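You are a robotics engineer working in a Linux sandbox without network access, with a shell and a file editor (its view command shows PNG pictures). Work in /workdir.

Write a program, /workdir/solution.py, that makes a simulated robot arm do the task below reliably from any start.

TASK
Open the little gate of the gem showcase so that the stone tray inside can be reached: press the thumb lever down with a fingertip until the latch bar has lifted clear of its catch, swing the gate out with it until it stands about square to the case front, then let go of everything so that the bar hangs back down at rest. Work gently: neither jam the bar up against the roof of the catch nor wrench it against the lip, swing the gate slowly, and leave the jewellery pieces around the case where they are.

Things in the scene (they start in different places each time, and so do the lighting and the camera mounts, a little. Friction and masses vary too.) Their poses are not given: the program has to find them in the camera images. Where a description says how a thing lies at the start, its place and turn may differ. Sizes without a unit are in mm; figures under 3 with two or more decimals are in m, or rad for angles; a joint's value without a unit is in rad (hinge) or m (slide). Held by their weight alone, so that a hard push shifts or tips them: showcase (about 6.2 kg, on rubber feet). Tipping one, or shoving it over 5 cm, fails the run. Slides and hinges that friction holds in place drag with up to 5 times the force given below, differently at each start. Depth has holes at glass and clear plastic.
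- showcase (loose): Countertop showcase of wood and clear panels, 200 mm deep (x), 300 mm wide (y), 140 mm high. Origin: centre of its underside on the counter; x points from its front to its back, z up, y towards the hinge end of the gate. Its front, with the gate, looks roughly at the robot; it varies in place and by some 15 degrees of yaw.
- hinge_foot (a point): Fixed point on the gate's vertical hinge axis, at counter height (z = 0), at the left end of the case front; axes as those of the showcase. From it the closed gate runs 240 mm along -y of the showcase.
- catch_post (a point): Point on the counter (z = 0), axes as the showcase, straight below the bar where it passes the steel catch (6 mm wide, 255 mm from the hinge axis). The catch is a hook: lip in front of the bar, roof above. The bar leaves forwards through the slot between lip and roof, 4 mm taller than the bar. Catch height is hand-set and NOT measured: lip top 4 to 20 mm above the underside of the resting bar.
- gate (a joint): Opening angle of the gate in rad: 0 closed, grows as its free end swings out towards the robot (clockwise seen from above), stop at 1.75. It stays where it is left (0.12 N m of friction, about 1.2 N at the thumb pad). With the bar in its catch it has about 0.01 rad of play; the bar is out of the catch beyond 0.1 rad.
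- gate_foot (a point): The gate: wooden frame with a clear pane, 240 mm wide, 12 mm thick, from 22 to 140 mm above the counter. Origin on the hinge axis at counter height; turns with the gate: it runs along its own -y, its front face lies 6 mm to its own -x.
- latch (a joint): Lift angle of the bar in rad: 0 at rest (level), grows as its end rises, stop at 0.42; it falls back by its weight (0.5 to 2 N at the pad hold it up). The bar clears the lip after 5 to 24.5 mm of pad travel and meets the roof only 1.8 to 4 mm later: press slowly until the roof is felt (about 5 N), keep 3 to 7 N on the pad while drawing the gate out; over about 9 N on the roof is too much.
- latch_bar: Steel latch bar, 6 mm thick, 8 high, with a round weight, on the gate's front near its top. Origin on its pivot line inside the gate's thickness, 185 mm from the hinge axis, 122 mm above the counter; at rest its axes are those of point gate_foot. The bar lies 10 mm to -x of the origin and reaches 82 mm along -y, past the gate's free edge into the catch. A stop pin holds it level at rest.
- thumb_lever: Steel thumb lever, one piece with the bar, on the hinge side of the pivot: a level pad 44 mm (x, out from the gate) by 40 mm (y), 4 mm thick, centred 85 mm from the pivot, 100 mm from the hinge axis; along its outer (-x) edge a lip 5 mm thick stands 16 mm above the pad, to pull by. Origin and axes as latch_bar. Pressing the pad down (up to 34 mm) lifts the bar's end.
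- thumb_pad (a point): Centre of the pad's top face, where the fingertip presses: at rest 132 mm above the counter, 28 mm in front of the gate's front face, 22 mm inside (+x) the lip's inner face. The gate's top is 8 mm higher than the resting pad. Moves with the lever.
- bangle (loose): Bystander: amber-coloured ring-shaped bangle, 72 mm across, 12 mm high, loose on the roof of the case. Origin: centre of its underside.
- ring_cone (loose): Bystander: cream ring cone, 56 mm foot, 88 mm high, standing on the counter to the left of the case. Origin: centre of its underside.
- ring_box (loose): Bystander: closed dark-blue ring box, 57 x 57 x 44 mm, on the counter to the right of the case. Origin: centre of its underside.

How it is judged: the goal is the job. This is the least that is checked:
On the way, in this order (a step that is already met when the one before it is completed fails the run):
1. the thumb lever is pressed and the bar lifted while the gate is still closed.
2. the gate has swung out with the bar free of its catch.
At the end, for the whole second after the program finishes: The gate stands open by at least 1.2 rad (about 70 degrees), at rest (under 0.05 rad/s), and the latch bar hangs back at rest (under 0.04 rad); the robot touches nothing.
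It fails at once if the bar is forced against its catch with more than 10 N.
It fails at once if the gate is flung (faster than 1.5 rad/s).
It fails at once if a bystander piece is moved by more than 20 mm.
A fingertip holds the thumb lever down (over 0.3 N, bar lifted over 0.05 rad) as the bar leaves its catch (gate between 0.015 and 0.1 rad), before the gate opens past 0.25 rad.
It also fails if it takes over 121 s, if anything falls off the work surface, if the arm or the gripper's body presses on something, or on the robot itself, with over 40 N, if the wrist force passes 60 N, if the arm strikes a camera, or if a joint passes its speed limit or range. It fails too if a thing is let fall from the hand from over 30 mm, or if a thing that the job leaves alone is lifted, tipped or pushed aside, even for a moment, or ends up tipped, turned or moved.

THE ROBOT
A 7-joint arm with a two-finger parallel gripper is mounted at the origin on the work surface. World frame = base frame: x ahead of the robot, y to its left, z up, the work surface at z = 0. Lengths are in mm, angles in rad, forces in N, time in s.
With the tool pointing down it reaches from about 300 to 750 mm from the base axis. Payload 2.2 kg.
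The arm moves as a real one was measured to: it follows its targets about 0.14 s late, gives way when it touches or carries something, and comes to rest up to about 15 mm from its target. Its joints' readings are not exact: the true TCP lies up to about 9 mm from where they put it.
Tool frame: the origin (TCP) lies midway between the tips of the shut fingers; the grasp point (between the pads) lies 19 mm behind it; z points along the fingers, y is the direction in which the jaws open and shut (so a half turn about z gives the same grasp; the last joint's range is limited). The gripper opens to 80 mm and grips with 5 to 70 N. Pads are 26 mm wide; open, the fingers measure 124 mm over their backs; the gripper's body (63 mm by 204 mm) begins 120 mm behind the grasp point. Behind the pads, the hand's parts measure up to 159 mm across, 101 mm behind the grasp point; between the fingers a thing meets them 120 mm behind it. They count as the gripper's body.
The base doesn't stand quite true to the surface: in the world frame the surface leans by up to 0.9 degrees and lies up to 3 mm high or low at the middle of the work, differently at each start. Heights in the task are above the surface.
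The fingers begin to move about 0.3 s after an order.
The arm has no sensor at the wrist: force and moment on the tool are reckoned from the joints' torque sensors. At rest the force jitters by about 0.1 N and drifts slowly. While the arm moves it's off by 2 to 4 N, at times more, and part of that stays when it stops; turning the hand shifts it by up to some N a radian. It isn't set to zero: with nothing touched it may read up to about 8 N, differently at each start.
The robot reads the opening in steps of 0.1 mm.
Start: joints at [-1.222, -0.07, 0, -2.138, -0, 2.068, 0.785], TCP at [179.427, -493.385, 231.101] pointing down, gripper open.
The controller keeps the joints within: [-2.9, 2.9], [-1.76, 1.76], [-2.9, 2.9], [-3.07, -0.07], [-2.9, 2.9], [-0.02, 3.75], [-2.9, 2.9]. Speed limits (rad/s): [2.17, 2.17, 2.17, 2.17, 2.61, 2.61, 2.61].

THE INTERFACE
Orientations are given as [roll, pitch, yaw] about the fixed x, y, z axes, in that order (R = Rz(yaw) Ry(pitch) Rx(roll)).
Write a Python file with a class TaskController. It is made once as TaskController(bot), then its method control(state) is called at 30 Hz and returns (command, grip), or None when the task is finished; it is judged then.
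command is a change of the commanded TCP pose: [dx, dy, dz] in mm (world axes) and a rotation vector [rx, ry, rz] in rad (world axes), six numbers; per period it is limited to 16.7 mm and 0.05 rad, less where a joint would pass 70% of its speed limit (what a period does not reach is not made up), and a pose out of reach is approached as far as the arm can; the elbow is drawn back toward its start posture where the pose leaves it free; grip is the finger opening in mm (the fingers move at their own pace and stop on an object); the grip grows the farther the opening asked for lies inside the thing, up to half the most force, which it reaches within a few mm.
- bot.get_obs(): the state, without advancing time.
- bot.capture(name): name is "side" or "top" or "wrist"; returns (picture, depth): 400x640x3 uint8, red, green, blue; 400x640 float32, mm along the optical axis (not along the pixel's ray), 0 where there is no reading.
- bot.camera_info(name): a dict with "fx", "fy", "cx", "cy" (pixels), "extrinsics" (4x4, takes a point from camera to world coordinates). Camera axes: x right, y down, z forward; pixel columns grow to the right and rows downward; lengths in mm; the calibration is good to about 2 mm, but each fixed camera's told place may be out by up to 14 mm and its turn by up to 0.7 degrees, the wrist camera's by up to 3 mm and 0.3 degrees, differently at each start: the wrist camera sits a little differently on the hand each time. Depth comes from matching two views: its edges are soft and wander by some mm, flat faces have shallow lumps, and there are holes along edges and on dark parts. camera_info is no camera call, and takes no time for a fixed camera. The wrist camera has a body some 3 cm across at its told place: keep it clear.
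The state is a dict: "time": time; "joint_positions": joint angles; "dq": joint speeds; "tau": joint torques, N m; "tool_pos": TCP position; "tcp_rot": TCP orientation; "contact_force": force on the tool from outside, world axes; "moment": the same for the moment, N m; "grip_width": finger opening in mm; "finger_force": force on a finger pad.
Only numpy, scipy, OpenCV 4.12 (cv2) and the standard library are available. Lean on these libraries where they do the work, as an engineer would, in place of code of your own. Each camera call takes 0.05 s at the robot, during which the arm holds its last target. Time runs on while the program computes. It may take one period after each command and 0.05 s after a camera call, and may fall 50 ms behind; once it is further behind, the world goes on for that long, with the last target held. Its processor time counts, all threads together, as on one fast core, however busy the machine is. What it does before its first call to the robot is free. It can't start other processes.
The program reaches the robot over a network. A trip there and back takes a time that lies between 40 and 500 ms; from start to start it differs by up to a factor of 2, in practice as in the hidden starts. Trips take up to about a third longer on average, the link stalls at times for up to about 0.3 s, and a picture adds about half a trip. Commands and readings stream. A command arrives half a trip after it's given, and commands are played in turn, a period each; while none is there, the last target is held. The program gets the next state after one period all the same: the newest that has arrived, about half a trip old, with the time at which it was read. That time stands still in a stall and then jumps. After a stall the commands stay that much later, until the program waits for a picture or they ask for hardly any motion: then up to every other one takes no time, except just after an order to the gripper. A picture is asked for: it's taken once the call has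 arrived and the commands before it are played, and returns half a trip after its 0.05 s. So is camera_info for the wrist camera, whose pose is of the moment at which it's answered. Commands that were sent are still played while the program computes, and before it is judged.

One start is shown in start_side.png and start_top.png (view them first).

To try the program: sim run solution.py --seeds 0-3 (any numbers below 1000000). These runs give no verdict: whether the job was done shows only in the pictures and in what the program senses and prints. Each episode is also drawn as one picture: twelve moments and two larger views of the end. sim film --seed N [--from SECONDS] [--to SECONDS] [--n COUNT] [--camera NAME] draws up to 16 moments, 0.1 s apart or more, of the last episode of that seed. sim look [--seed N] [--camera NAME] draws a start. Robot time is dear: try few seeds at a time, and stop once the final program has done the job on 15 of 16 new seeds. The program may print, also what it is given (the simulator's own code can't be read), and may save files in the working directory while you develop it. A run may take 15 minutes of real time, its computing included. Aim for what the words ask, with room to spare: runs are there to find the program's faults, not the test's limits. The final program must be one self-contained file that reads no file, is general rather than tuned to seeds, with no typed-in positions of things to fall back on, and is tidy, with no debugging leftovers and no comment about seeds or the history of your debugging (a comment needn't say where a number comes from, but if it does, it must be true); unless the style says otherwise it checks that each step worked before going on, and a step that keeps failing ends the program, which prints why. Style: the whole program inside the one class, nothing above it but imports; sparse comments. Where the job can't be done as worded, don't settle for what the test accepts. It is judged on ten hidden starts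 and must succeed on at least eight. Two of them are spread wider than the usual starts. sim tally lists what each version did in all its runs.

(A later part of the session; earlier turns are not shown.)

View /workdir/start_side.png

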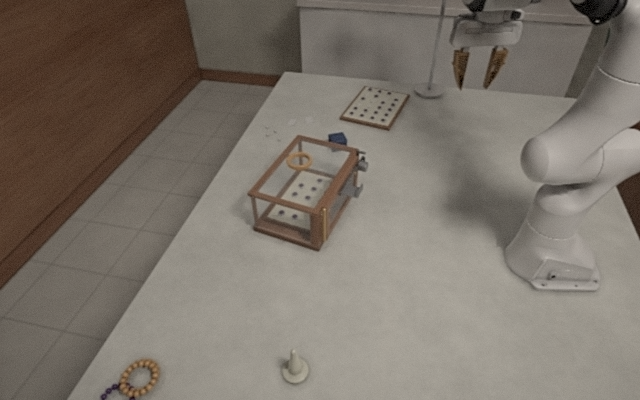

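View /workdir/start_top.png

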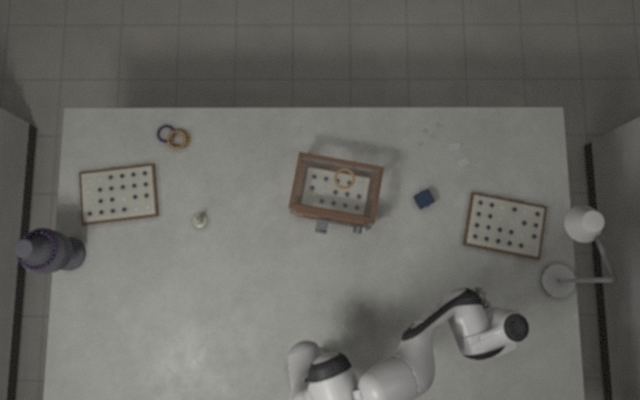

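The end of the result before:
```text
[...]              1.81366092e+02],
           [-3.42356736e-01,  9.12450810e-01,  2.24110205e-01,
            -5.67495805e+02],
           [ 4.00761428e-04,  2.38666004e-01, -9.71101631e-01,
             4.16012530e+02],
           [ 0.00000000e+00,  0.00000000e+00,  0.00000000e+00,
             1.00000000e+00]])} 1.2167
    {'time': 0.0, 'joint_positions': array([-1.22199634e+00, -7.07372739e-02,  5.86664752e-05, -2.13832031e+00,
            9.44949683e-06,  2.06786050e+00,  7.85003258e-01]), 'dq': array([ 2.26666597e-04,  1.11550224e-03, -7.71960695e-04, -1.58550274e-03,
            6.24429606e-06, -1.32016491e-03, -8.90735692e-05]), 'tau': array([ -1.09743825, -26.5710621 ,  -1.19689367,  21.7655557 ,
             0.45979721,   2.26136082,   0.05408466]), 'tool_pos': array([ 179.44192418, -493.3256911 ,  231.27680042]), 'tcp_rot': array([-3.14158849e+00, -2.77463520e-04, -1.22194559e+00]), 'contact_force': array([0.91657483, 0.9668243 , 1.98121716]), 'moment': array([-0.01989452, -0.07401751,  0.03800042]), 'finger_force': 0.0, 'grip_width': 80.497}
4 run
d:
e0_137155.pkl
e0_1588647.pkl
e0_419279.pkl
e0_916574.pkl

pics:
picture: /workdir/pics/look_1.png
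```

```bash
cd /workdir; cat > v0.py <<'E'
import numpy as np,pickle,glob,cv2
from scipy.spatial.transform import Rotation as Ro
def cloud(d,ci):
    v,u=np.mgrid[:400,:640]
    P=np.stack([(u-ci['cx'])/ci['fx']*d,(v-ci['cy'])/ci['fy']*d,d],-1)
    E=ci['extrinsics'];return P@E[:3,:3].T+E[:3,3]
if __name__=='__main__':
  rows=[]
  for f in sorted(glob.glob('d/e0*')):
    o=pickle.load(open(f,'rb'));r=[]
    for c,sl in (('top',np.s_[110:270,230:450]),('side',np.s_[110:270,200:420])):
        (im,d),ci=o[c];P=cloud(d,ci)
        h=cv2.applyColorMap(np.clip((P[...,2]+20)*1.3,0,255).astype('u1'),cv2.COLORMAP_JET);h[d==0]=0
        r+=[cv2.resize(x[sl],None,fx=2,fy=2) for x in (im[...,::-1],h)]
    rows.append(np.hstack(r))
    st=o['st'];R=Ro.from_euler('xyz',st['tcp_rot']).as_matrix();E=o['wrist'][1]['extrinsics']
    print(R.T@(E[:3,3]-st['tool_pos']),'\n',R.T@E[:3,:3])
  cv2.imwrite('pics/a.png',np.vstack(rows))
E
python3 v0.py
```

View /workdir/pics/a.png

View /workdir/pics/look_1.png

```text
[  70.40842715   23.54705575 -184.71554032] 
 [[ 5.53112325e-04 -9.71033483e-01 -2.38942814e-01]
 [ 9.99999770e-01  4.43508575e-04  5.12467900e-04]
 [-3.91650303e-04 -2.38943043e-01  9.71033506e-01]]
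[  70.41318145   23.54537799 -184.71424138] 
 [[ 5.72884285e-04 -9.71036904e-01 -2.38928866e-01]
 [ 9.99999758e-01  4.61774371e-04  5.21009426e-04]
 [-3.95588153e-04 -2.38929106e-01  9.71036933e-01]]
[  70.4121414    23.54302143 -184.7188638 ] 
 [[ 5.64483514e-04 -9.71035887e-01 -2.38933019e-01]
 [ 9.99999762e-01  4.53117253e-04  5.21025793e-04]
 [-3.97670069e-04 -2.38933256e-01  9.71035911e-01]]
[  70.41153382   23.54364293 -184.71629817] 
 [[ 5.73470196e-04 -9.71035346e-01 -2.38935197e-01]
 [ 9.99999754e-01  4.60147475e-04  5.30062516e-04]
 [-4.04764011e-04 -2.38935442e-01  9.71035371e-01]]
```

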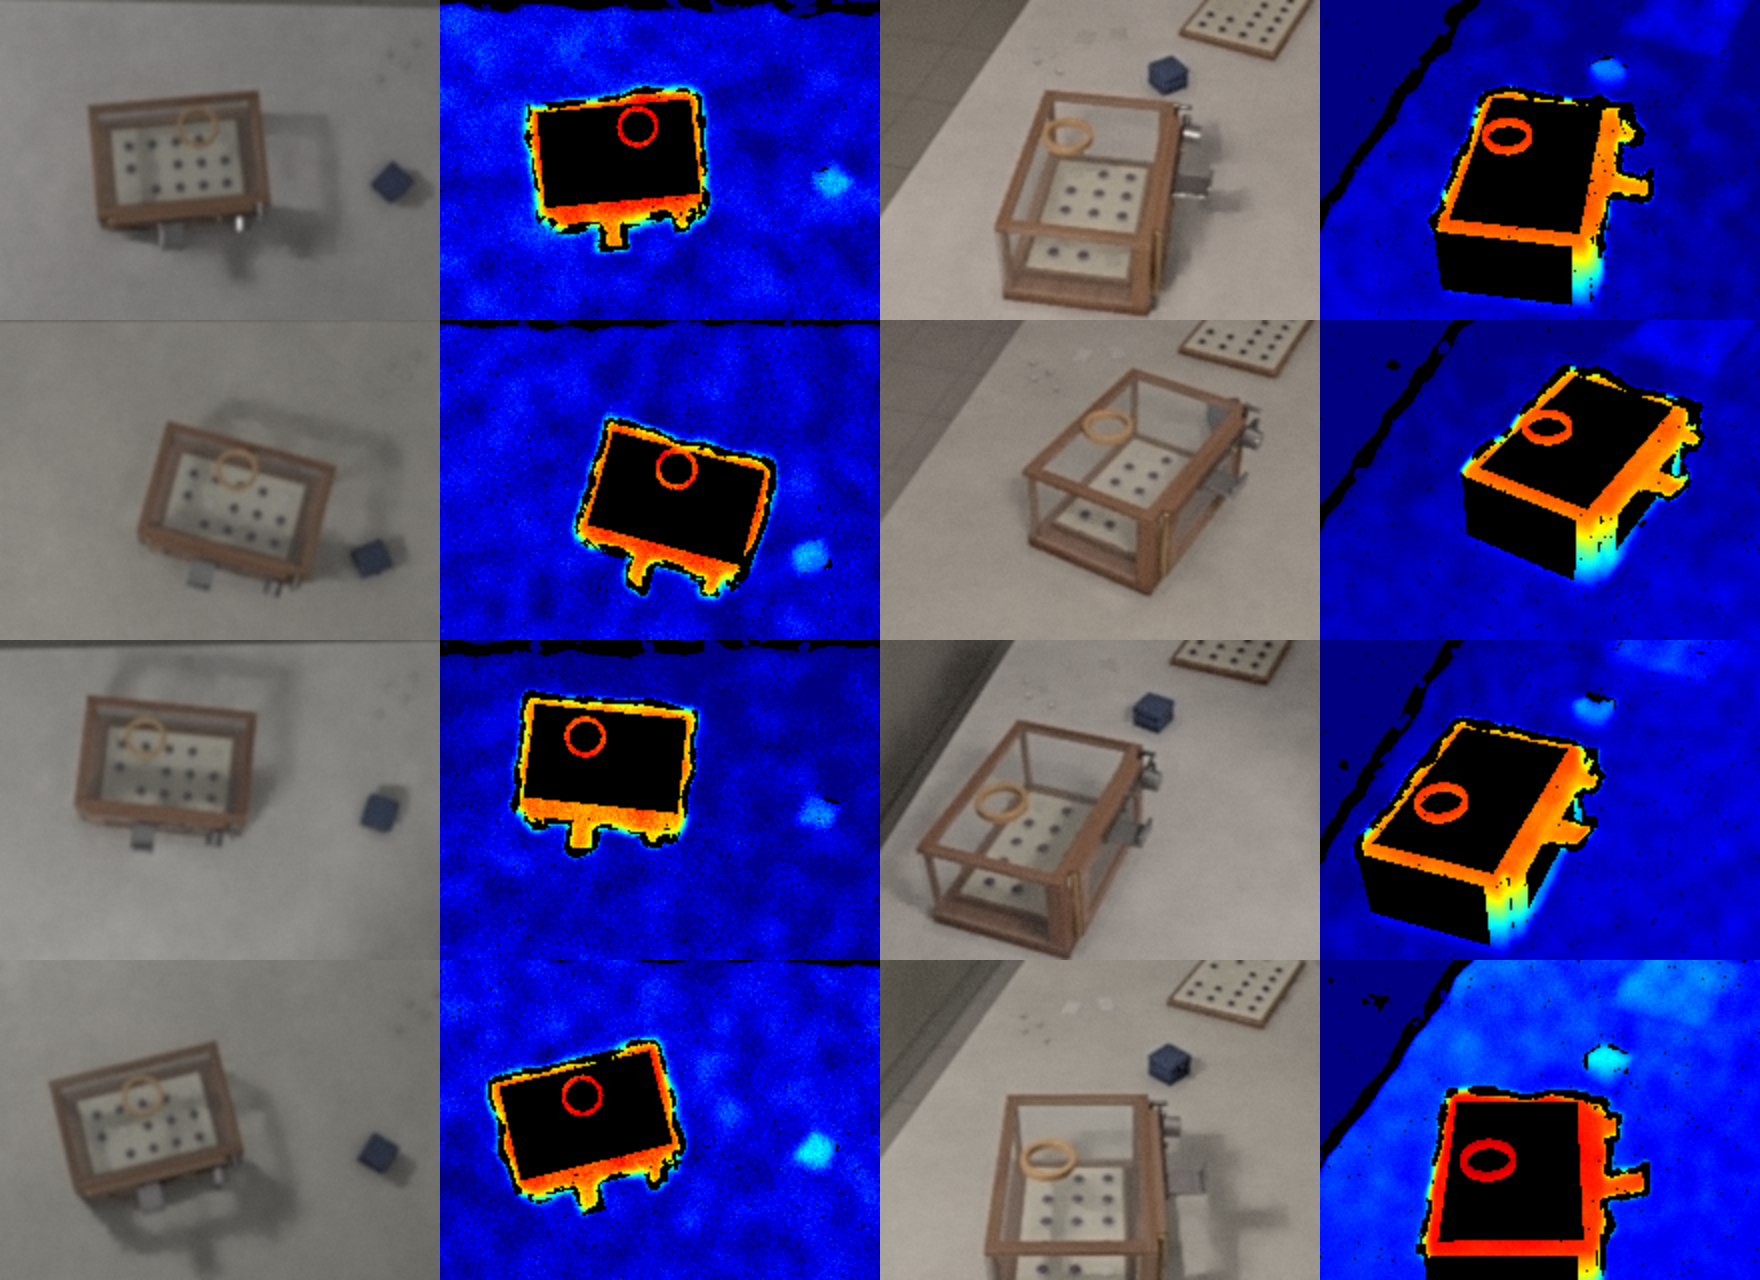

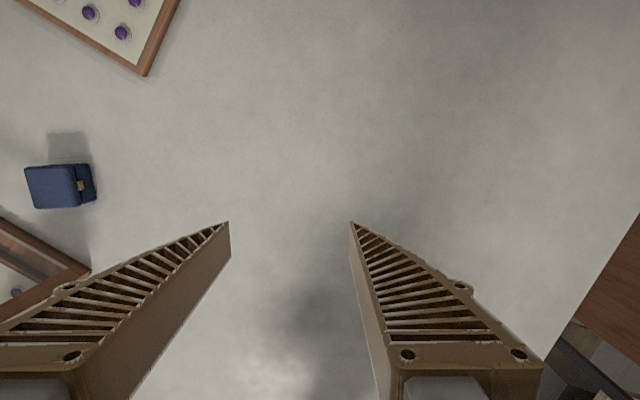

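```bash
cd /workdir; cat > base.py <<'E'
import numpy as np, pickle, cv2
from scipy.spatial.transform import Rotation as Ro
class TaskController:
    def __init__(s,bot):
        s.bot=bot; s.g=None; s.grip=0.; s.log=[]; s.o={}; s.tag=''
    def control(s,st):
        s.st=st
        if s.g is None:
            s.p=st['tool_pos'].copy(); s.R=Ro.from_euler('xyz',st['tcp_rot']); s.g=s.run(); s.id=int(abs(st['contact_force'][0])*1e6)
        c=next(s.g,None)
        s.log.append((s.tag,s.p.copy(),st))
        if c is None:
            s.o['log']=s.log; pickle.dump(s.o,open('/workdir/d/%s_%d.pkl'%(s.name,s.id),'wb')); print(s.id); return None
        return c,s.grip
    def step(s,p,R=None):
        R=s.R if R is None else R
        c=np.r_[p-s.p,(R*s.R.inv()).as_rotvec()]; s.p=np.array(p,float); s.R=R; return c
    def wait(s,t):
        for _ in range(int(t*30)): yield np.zeros(6)
    def move(s,p,yaw=None,v=150,lin=False):
        p0,R0=s.p.copy(),s.R; p=np.array(p,float)
        w=np.zeros(3) if yaw is None else (Ro.from_euler('xyz',[np.pi,0,yaw])*R0.inv()).as_rotvec()
        n=int(30*max(np.linalg.norm(p-p0)/v,np.linalg.norm(w)/.6,.1))
        for i in range(1,n+1):
            a=i/n; a=a if lin else a*a*(3-2*a)
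            yield s.step(p0+a*(p-p0),Ro.from_rotvec(a*w)*R0)
    def cloud(s,d,ci):
        v,u=np.mgrid[:400,:640]
        P=np.stack([(u-ci['cx'])/ci['fx']*d,(v-ci['cy'])/ci['fy']*d,d],-1)
        E=ci['extrinsics'];return P@E[:3,:3].T+E[:3,3]
    def snap(s,k,c='wrist'):
        s.o[k]=(s.bot.capture(c),s.bot.camera_info(c),s.bot.get_obs()); return s.o[k]
    def coarse(s):
        (im,d),ci,_=s.snap('top','top'); P=s.cloud(d,ci)[d>0]
        P=P[(P[:,0]>300)&(P[:,0]<900)&(abs(P[:,1])<450)]
        P=P[(P[:,2]>100)&(P[:,2]<175)]
        m=np.zeros((300,450),'u1'); m[((P[:,0]-300)/2).astype(int),((P[:,1]+450)/2).astype(int)]=1
        m=cv2.morphologyEx(m,cv2.MORPH_CLOSE,np.ones((15,15),'u1'))
        c=max(cv2.findContours(m,0,1)[0],key=cv2.contourArea); m[:]=0; cv2.drawContours(m,[c],0,1,-1)
        m=cv2.morphologyEx(m,cv2.MORPH_OPEN,cv2.getStructuringElement(2,(41,41)))
        q=np.argwhere(m)*2.+[300,-450]; c=q.mean(0); w,V=np.linalg.eigh(np.cov(q.T)); e=V[:,0]*np.sign(V[0,0])
        print('coarse',c,np.arctan2(e[1],e[0]),np.sqrt(12*w))
        return c,np.arctan2(e[1],e[0])
E
cat base.py > e1.py; cat >> e1.py <<'E'
    name='e1'
    def run(s):
        c,yaw=s.coarse(); R=Ro.from_euler('z',yaw); W=lambda x,y,z: np.r_[c,0]+R.apply([x,y,z])
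        yield from s.move([330,-330,260],-.6,v=200)
        for k,p in enumerate([(-170,10,240),(-170,-30,180),(-140,20,180)]):
            yield from s.move(W(*p),yaw,v=200)
            yield from s.wait(1); s.snap('w%d'%k)
        yield from s.move(W(-230,20,170),yaw); yield from s.wait(1)
        s.tag='t'
        yield from s.move(s.p+[0,0,-40],v=5,lin=True); yield from s.wait(1)
        yield from s.move(s.p+R.apply([-30,0,0]),v=8,lin=True); yield from s.wait(1)
        yield from s.move(s.p+[0,0,30],v=8,lin=True); yield from s.wait(1)
E
sim run e1.py --seeds 0-1
cat > pl.py <<'E'
import numpy as np,cv2
def plot(panels,W=1500,H=230):
    out=[]
    for title,t,Y in panels:
        Y=np.array(Y,float).reshape(len(t),-1);t=np.array(t);im=np.full((H,W,3),255,'u1')
        lo,hi=np.nanmin(Y),np.nanmax(Y);hi+=1e-6
        X=lambda t_:(50+(t_-t[0])/(t[-1]-t[0])*(W-60));Z=lambda y:H-15-(y-lo)/(hi-lo)*(H-30)
        st=10**np.floor(np.log10((hi-lo)/2));st*=2 if (hi-lo)/st>10 else 1
        for y in np.arange(np.ceil(lo/st)*st,hi,st):
            cv2.line(im,(50,int(Z(y))),(W,int(Z(y))),(225,)*3);cv2.putText(im,'%g'%round(y,3),(0,int(Z(y))+4),0,.4,(0,0,0))
        for x in np.arange(np.ceil(t[0]),t[-1],1 if t[-1]-t[0]<45 else 2):
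            cv2.line(im,(int(X(x)),0),(int(X(x)),H),(225,)*3);cv2.putText(im,'%d'%x,(int(X(x)),H-2),0,.4,(0,0,0))
        for k in range(Y.shape[1]):
            cv2.polylines(im,[np.c_[X(t),Z(Y[:,k])].astype('i4')],False,[(0,0,255),(0,160,0),(255,0,0),(0,0,0),(200,0,200),(0,160,200),(150,150,0)][k],1,16)
        cv2.putText(im,title,(60,14),0,.5,(0,0,0));out.append(im)
    return np.vstack(out)
E
cat > v1.py <<'E'
from v0 import *;from pl import *
rows=[];pp=[]
for f in sorted(glob.glob('d/e1*')):
    o=pickle.load(open(f,'rb'));r=[];r2=[]
    for k in range(3):
        (im,d),ci,st=o['w%d'%k];P=cloud(d,ci)
        h=cv2.applyColorMap(np.clip((P[...,2]-105)*5,0,255).astype('u1'),cv2.COLORMAP_JET);h[d==0]=0
        r.append(im[...,::-1]);r2.append(h)
    rows+=[np.hstack(r),np.hstack(r2)]
    L=[l for l in o['log'] if l[0]=='t'];t=[l[2]['time'] for l in L]
    pp+=[('pos',t,[l[2]['tool_pos']-L[0][1] for l in L]),('cmd-pos',t,[l[1]-l[2]['tool_pos'] for l in L]),('F',t,[l[2]['contact_force'] for l in L])]
cv2.imwrite('pics/a.png',np.vstack(rows));cv2.imwrite('pics/b.png',plot(pp))
E
python3 v1.py
```

View /workdir/pics/a.png

View /workdir/pics/b.png

```text
seed 0: stopped at 1.50 s: the program stopped with an error, or used up its computing time (1.5 s)
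  peaks (forces smoothed over 0.04 s; joint_speed as a share of its limit): {'wrist_N': 1.43, 'joint_speed': 0.17}
  printed:
    /workdir/e1.py:41: RuntimeWarning: Mean of empty slice.
      q=np.argwhere(m)*2.+[300,-450]; c=q.mean(0); w,V=np.linalg.eigh(np.cov(q.T)); e=V[:,0]*np.sign(V[0,0])
    numpy/_core/_methods.py:136: RuntimeWarning: invalid value encountered in divide
      ret = um.true_divide(
    numpy/lib/_function_base_impl.py:571: RuntimeWarning: Mean of empty slice.
      avg = a.mean(axis, **keepdims_kw)
    /workdir/e1.py:41: RuntimeWarning: Degrees of freedom <= 0 for slice
      q=np.argwhere(m)*2.+[300,-450]; c=q.mean(0); w,V=np.linalg.eigh(np.cov(q.T)); e=V[:,0]*np.sign(V[0,0])
    numpy/lib/_function_base_impl.py:2914: RuntimeWarning: divide by zero encountered in divide
      c *= np.true_divide(1, fact)
    numpy/lib/_function_base_impl.py:2914: RuntimeWarning: invalid value encountered in multiply
      c *= np.true_divide(1, fact)
    Traceback (most recent call last):
      File "/workdir/e1.py", line 10, in control
        c=next(s.g,None)
      File "/workdir/e1.py", line 49, in run
        yield from s.move(W(*p),yaw,v=200)
      File "/workdir/e1.py", line 22, in move
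        w=np.zeros(3) if yaw is None else (Ro.from_euler('xyz',[np.pi,0,yaw])*R0.inv()).as_rotvec()
                                           ~~~~~~~~~~~~~~~~~~~~~~~~~~~~~~~~~~^~~~~~~~~
      File "scipy/spatial/transform/_rotation.pyx", line 2692, in scipy.spatial.transform._rotation.Rotation.__mul__
      File "scipy/spatial/transform/_rotation.pyx", line 870, in scipy.spatial.transform._rotation.Rotation.__init__
    ValueError: Found zero norm quaternions in `quat`.
    coarse [nan nan] nan [nan nan]
seed 1: ran (30.19 s)
  peaks (forces smoothed over 0.04 s; joint_speed as a share of its limit): {'wrist_N': 2.33, 'joint_speed': 0.29}
  printed:
    coarse [683.81639173  28.58173046] -0.13125238615658813 [214.30148781 281.85314491]
    419279
seed 0 drawn, picture: /workdir/pics/film_6_0.png
seed 1 drawn, picture: /workdir/pics/film_6_1.png
2 run
```

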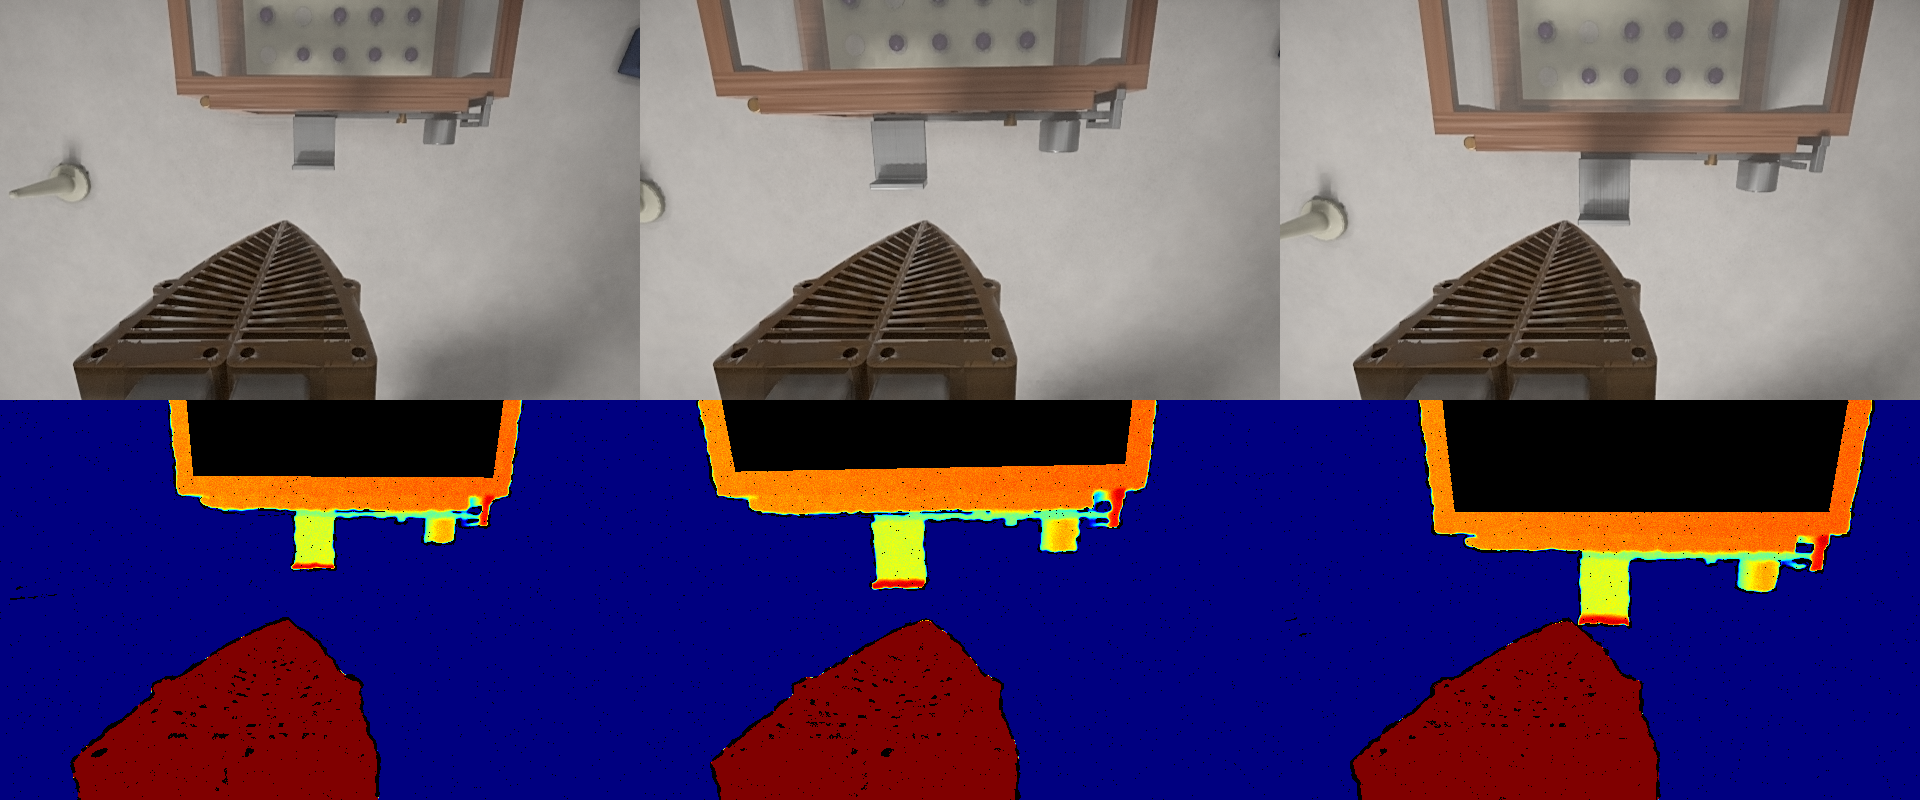

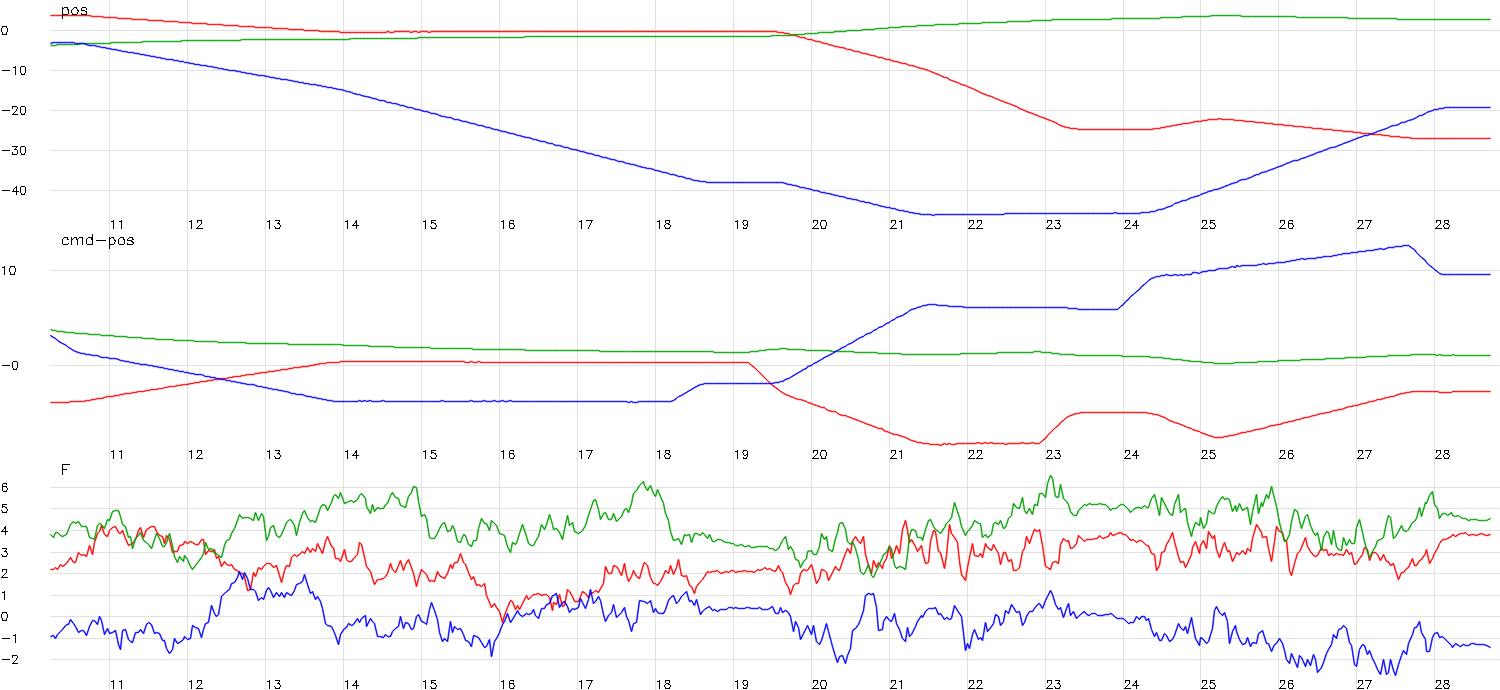

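```bash
cd /workdir; cat > kin.py <<'E'
import numpy as np
from scipy.spatial.transform import Rotation as Ro
DH=[(0,333,0),(0,0,-1),(0,316,1),(82.5,0,1),(-82.5,384,-1),(0,0,1),(88,0,1)]
def fk(q,L=0):
    T=np.eye(4);Z=[];O=[]
    for (a,d,al),t in zip(DH,q):
        ca,sa=(1,0) if al==0 else (0,al);c,s=np.cos(t),np.sin(t)
        T=T@np.array([[c,-s,0,a],[s*ca,c*ca,-sa,-sa*d],[s*sa,c*sa,ca,ca*d],[0,0,0,1]]);Z.append(T[:3,2]);O.append(T[:3,3])
    p=T[:3,3]+T[:3,2]*L;Z=np.array(Z)
    return p,T[:3,:3]@Ro.from_euler('z',-np.pi/4).as_matrix(),np.vstack([np.cross(Z,p-np.array(O)).T,Z.T])
E
cat > v2.py <<'E'
from v0 import *;from pl import *;from kin import *
o=pickle.load(open(glob.glob('d/e1*')[0],'rb'))
for l in o['log'][::200]:
    p,R,J=fk(l[2]['joint_positions']);print(R.T@(l[2]['tool_pos']-p),(Ro.from_matrix(R).inv()*Ro.from_euler('xyz',l[2]['tcp_rot'])).as_rotvec(),l[2]['joint_positions'].round(2))
Lt=(R.T@(l[2]['tool_pos']-p))[2]
L=[l for l in o['log'] if l[0]=='t'];t=[l[2]['time'] for l in L]
Rc=Ro.from_euler('xyz',[np.pi,0,-0.13125238615658813]);E=[];FT=[]
for i,l in enumerate(L):
    st=l[2];p,R,J=fk(st['joint_positions'],Lt);pc=L[max(i-12,0)][1]
    E.append(np.linalg.pinv(J)@np.r_[pc-p,(Rc*Ro.from_matrix(R).inv()).as_rotvec()]*1000)
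Q=np.array([l[2]['joint_positions'] for l in L]);T=np.array([l[2]['tau'] for l in L])
cv2.imwrite('pics/b.png',plot([('q',t,(Q-Q[0])*1000),('e',t,E),('tau',t,T-T[0]),('dq',t,[l[2]['dq'] for l in L]),('M',t,[l[2]['moment'] for l in L])],H=270))
print(np.diff(t)[:60].round(3))
(im,d),ci,st=o['w2']
cv2.imwrite('pics/a.png',cv2.resize(im[90:270,150:600,::-1],None,fx=4,fy=4,interpolation=cv2.INTER_CUBIC))
E
python3 v2.py
```

View /workdir/pics/b.png

View /workdir/pics/a.png

```text
[ 9.68205125e-15 -6.67655974e-13  3.12300000e+02] [2.00699376e-15 2.39066581e-17 3.98163397e-04] [-1.22 -0.07  0.   -2.14  0.    2.07  0.78]
[-2.59381709e-13 -5.95616967e-13  3.12300000e+02] [ 1.57759549e-15 -6.04117454e-16  3.98163397e-04] [-0.04  0.05  0.16 -2.14  0.01  2.2   1.03]
[-2.42369780e-13 -6.85921687e-13  3.12300000e+02] [ 1.71894835e-15 -7.69593812e-16  3.98163397e-04] [ 0.14 -0.14  0.03 -2.44  0.01  2.3   1.06]
[-2.17184263e-13 -6.91043508e-13  3.12300000e+02] [ 1.43367442e-15 -5.89419739e-16  3.98163397e-04] [ 0.16 -0.12  0.02 -2.49  0.01  2.35  1.07]
[-2.22417521e-13 -7.58948342e-13  3.12300000e+02] [ 1.50205370e-15 -4.77943426e-16  3.98163397e-04] [ 0.17 -0.22  0.01 -2.52  0.01  2.3   1.08]
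[0.042 0.025 0.033 0.033 0.033 0.042 0.025 0.033 0.033 0.033 0.033 0.033
 0.033 0.033 0.042 0.033 0.025 0.042 0.025 0.025 0.042 0.033 0.033 0.033
 0.042 0.033 0.025 0.033 0.033 0.042 0.025 0.025 0.042 0.033 0.025 0.042
 0.033 0.033 0.033 0.042 0.025 0.033 0.042 0.025 0.033 0.033 0.033 0.033
 0.033 0.033 0.042 0.017 0.042 0.033 0.033 0.033 0.042 0.033 0.033 0.025]
```

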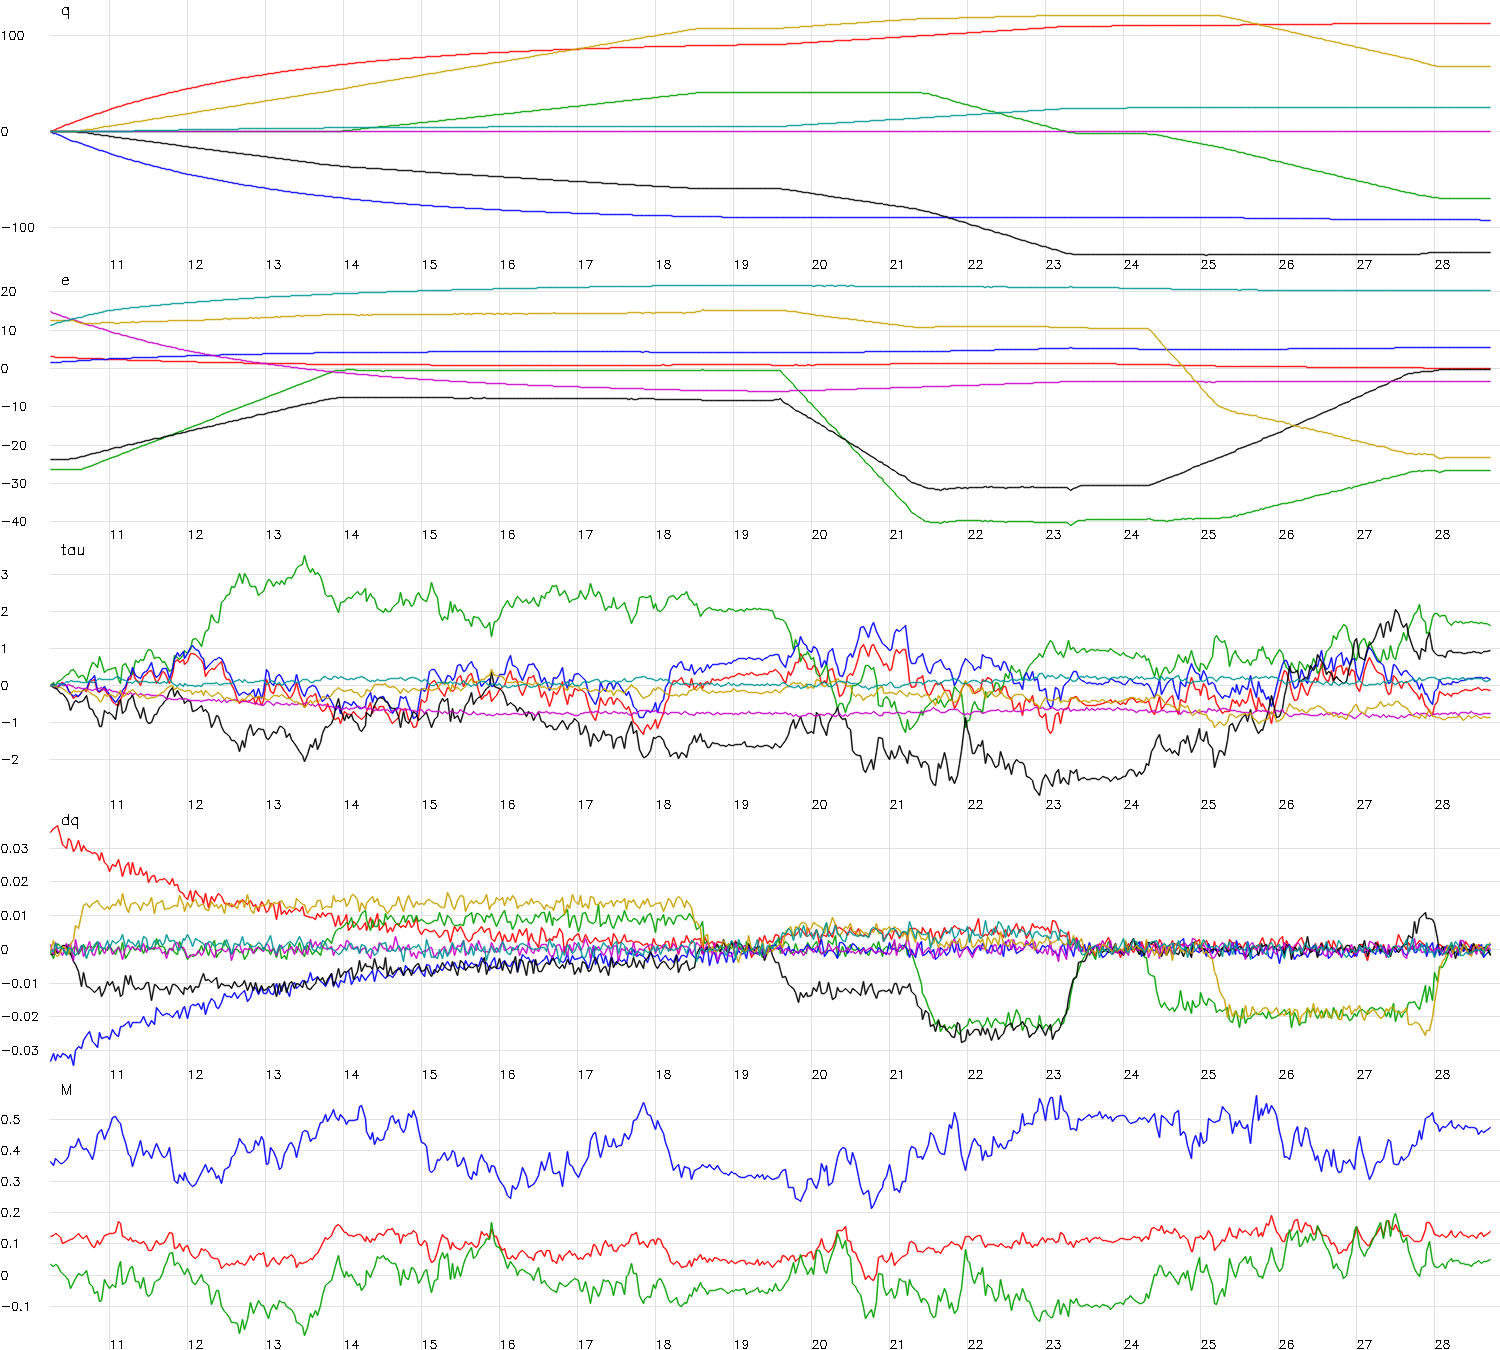

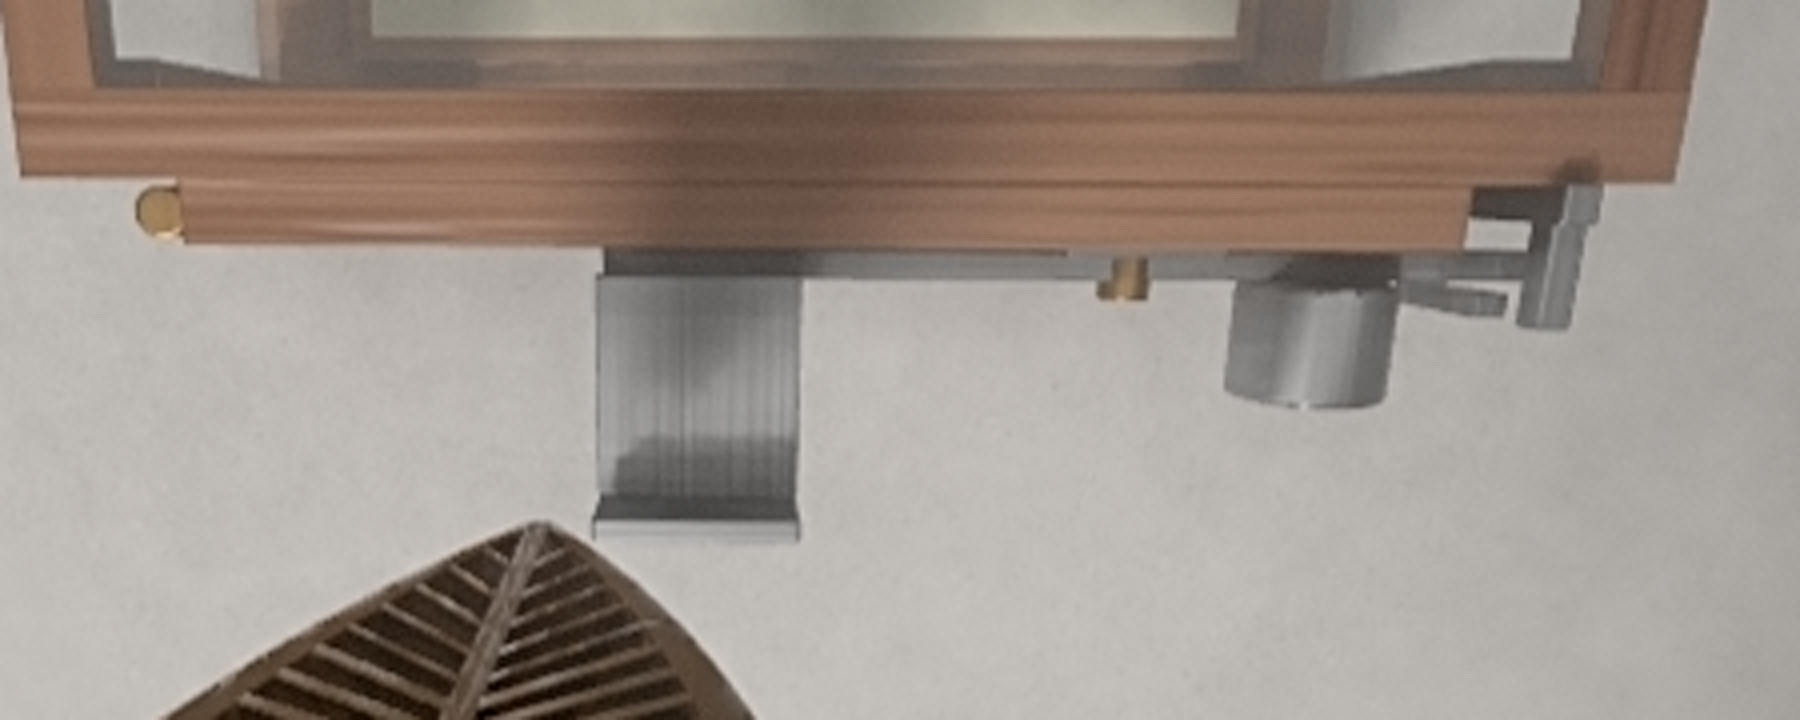

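```bash
cd /workdir; cat > v3.py <<'E'
from v0 import *;from pl import *;from kin import *
np.set_printoptions(precision=2,suppress=True,linewidth=150)
o=pickle.load(open(glob.glob('d/e1*')[0],'rb'))
L=[l for l in o['log'] if l[0]=='t'];t=[l[2]['time'] for l in L]
Rc=Ro.from_euler('xyz',[np.pi,0,-0.13125238615658813]);pp=[]
for kx,Lk in ((400,107),(750,107),(400,312),(750,312)):
  E=[]
  for i,l in enumerate(L):
    st=l[2];p,R,J=fk(st['joint_positions'],312.3);pc=L[max(i-12,0)][1]
    e=np.linalg.pinv(J)@np.r_[pc-p,(Rc*Ro.from_matrix(R).inv()).as_rotvec()]
    Jf=fk(st['joint_positions'],Lk)[2];Jf[:3]/=1000;J[:3]/=1000
    K=Jf.T@np.diag([kx]*3+[15]*3)@Jf+np.diag([40,30,50,25,35,25,10])
    E.append((K@e)[[1,3,5]])
  print(kx,Lk,np.linalg.inv((J@np.linalg.inv(K)@J.T)[:3,:3])/1000)
  pp.append(('%d %d'%(kx,Lk),t,E))
cv2.imwrite('pics/b.png',plot(pp))
(im,d),ci,st=o['w0'];P=cloud(d,ci)[d>0];Q=(P-st['tool_pos'])@Ro.from_euler('xyz',st['tcp_rot']).as_matrix()
for z in range(4,-70,-4):
    q=Q[(abs(Q[:,2]-z)<2)&(abs(Q[:,0])<40)&(abs(Q[:,1])<50)]
    if len(q):print(z,len(q),np.percentile(q[:,0],[5,50,95]),np.percentile(q[:,1],[1,50,99]))
for k in range(3):
    (im,d),ci,st=o['w%d'%k];P=cloud(d,ci)[d>0];P=P[(P[:,2]>100)&(P[:,2]<165)]
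    print(np.histogram(P[:,2],np.arange(126,166))[0])
E
python3 v3.py
```

View /workdir/pics/b.png

```text
400 107 [[ 0.43  0.   -0.22]
 [ 0.    0.42 -0.04]
 [-0.22 -0.04  0.67]]
750 107 [[ 0.55 -0.01 -0.24]
 [-0.01  0.61 -0.05]
 [-0.24 -0.05  1.03]]
400 312 [[ 0.67  0.03 -0.18]
 [ 0.03  0.54 -0.03]
 [-0.18 -0.03  0.66]]
750 312 [[ 1.02  0.03 -0.18]
 [ 0.03  0.89 -0.03]
 [-0.18 -0.03  1.01]]
4 15 [-10.43   4.95   9.18] [-28.45 -10.98  34.54]
0 14 [ 0.3   9.   10.78] [-19.11  -1.52  15.4 ]
-4 16 [ 0.72  9.97 11.21] [-33.35  -1.56  11.78]
-8 48 [ 1.87 10.75 12.03] [-29.96  -1.76  16.14]
-12 53 [-1.63 10.76 12.22] [-35.55  -1.35  30.04]
-16 97 [ 7.44 10.75 11.92] [-24.89  -3.08  36.13]
-20 101 [-0.8  10.72 11.86] [-47.37  -3.46  25.86]
-24 137 [ 8.42 10.81 11.79] [-25.17  -3.78  16.12]
-28 152 [ 7.71 10.72 11.9 ] [-36.85  -3.1   23.69]
-32 212 [ 8.13 10.84 11.99] [-35.19  -5.97  18.82]
-36 197 [ 8.41 10.69 11.8 ] [-28.54  -1.05  22.  ]
-40 244 [ 8.48 10.76 11.8 ] [-28.66  -0.86  22.01]
-44 249 [ 8.83 10.8  12.14] [-37.39  -1.2   24.52]
-48 307 [ 9.19 10.87 12.46] [-30.38  -0.71  32.09]
-52 349 [ 9.68 11.12 12.4 ] [-33.15  -1.13  29.94]
-56 379 [ 9.85 11.09 12.24] [-35.91  -4.55  27.87]
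-60 466 [ 9.74 11.27 12.3 ] [-32.76  -3.91  28.16]
-64 505 [ 9.7  11.24 12.27] [-34.98  -2.47  32.18]
-68 521 [ 9.76 11.3  12.24] [-36.52  -0.57  30.5 ]
[  74   94  140  205  270  230  178  211  650  893  375  189  200  271  354  933 2886 4274 3184  901  111   57   68   72   58   29    3    0    0
    0    0    0    0    0    1    0    0    0    0]
[ 130  131  187  372  483  382  227  287 1003 1569  541  271  277  392  492 1390 4607 7234 4966 1344  147   95  120  121  151   95   13    4    0
    1    1    2    1    3    1    4    0    1    4]
[  62   75  122  249  429  461  317  282  826 1500  677  264  270  338  430 1050 3774 6875 5708 1872  213   79  132  114  130   87   20    3    1
    1    0    1    0    3    2    0    1    1    1]
```

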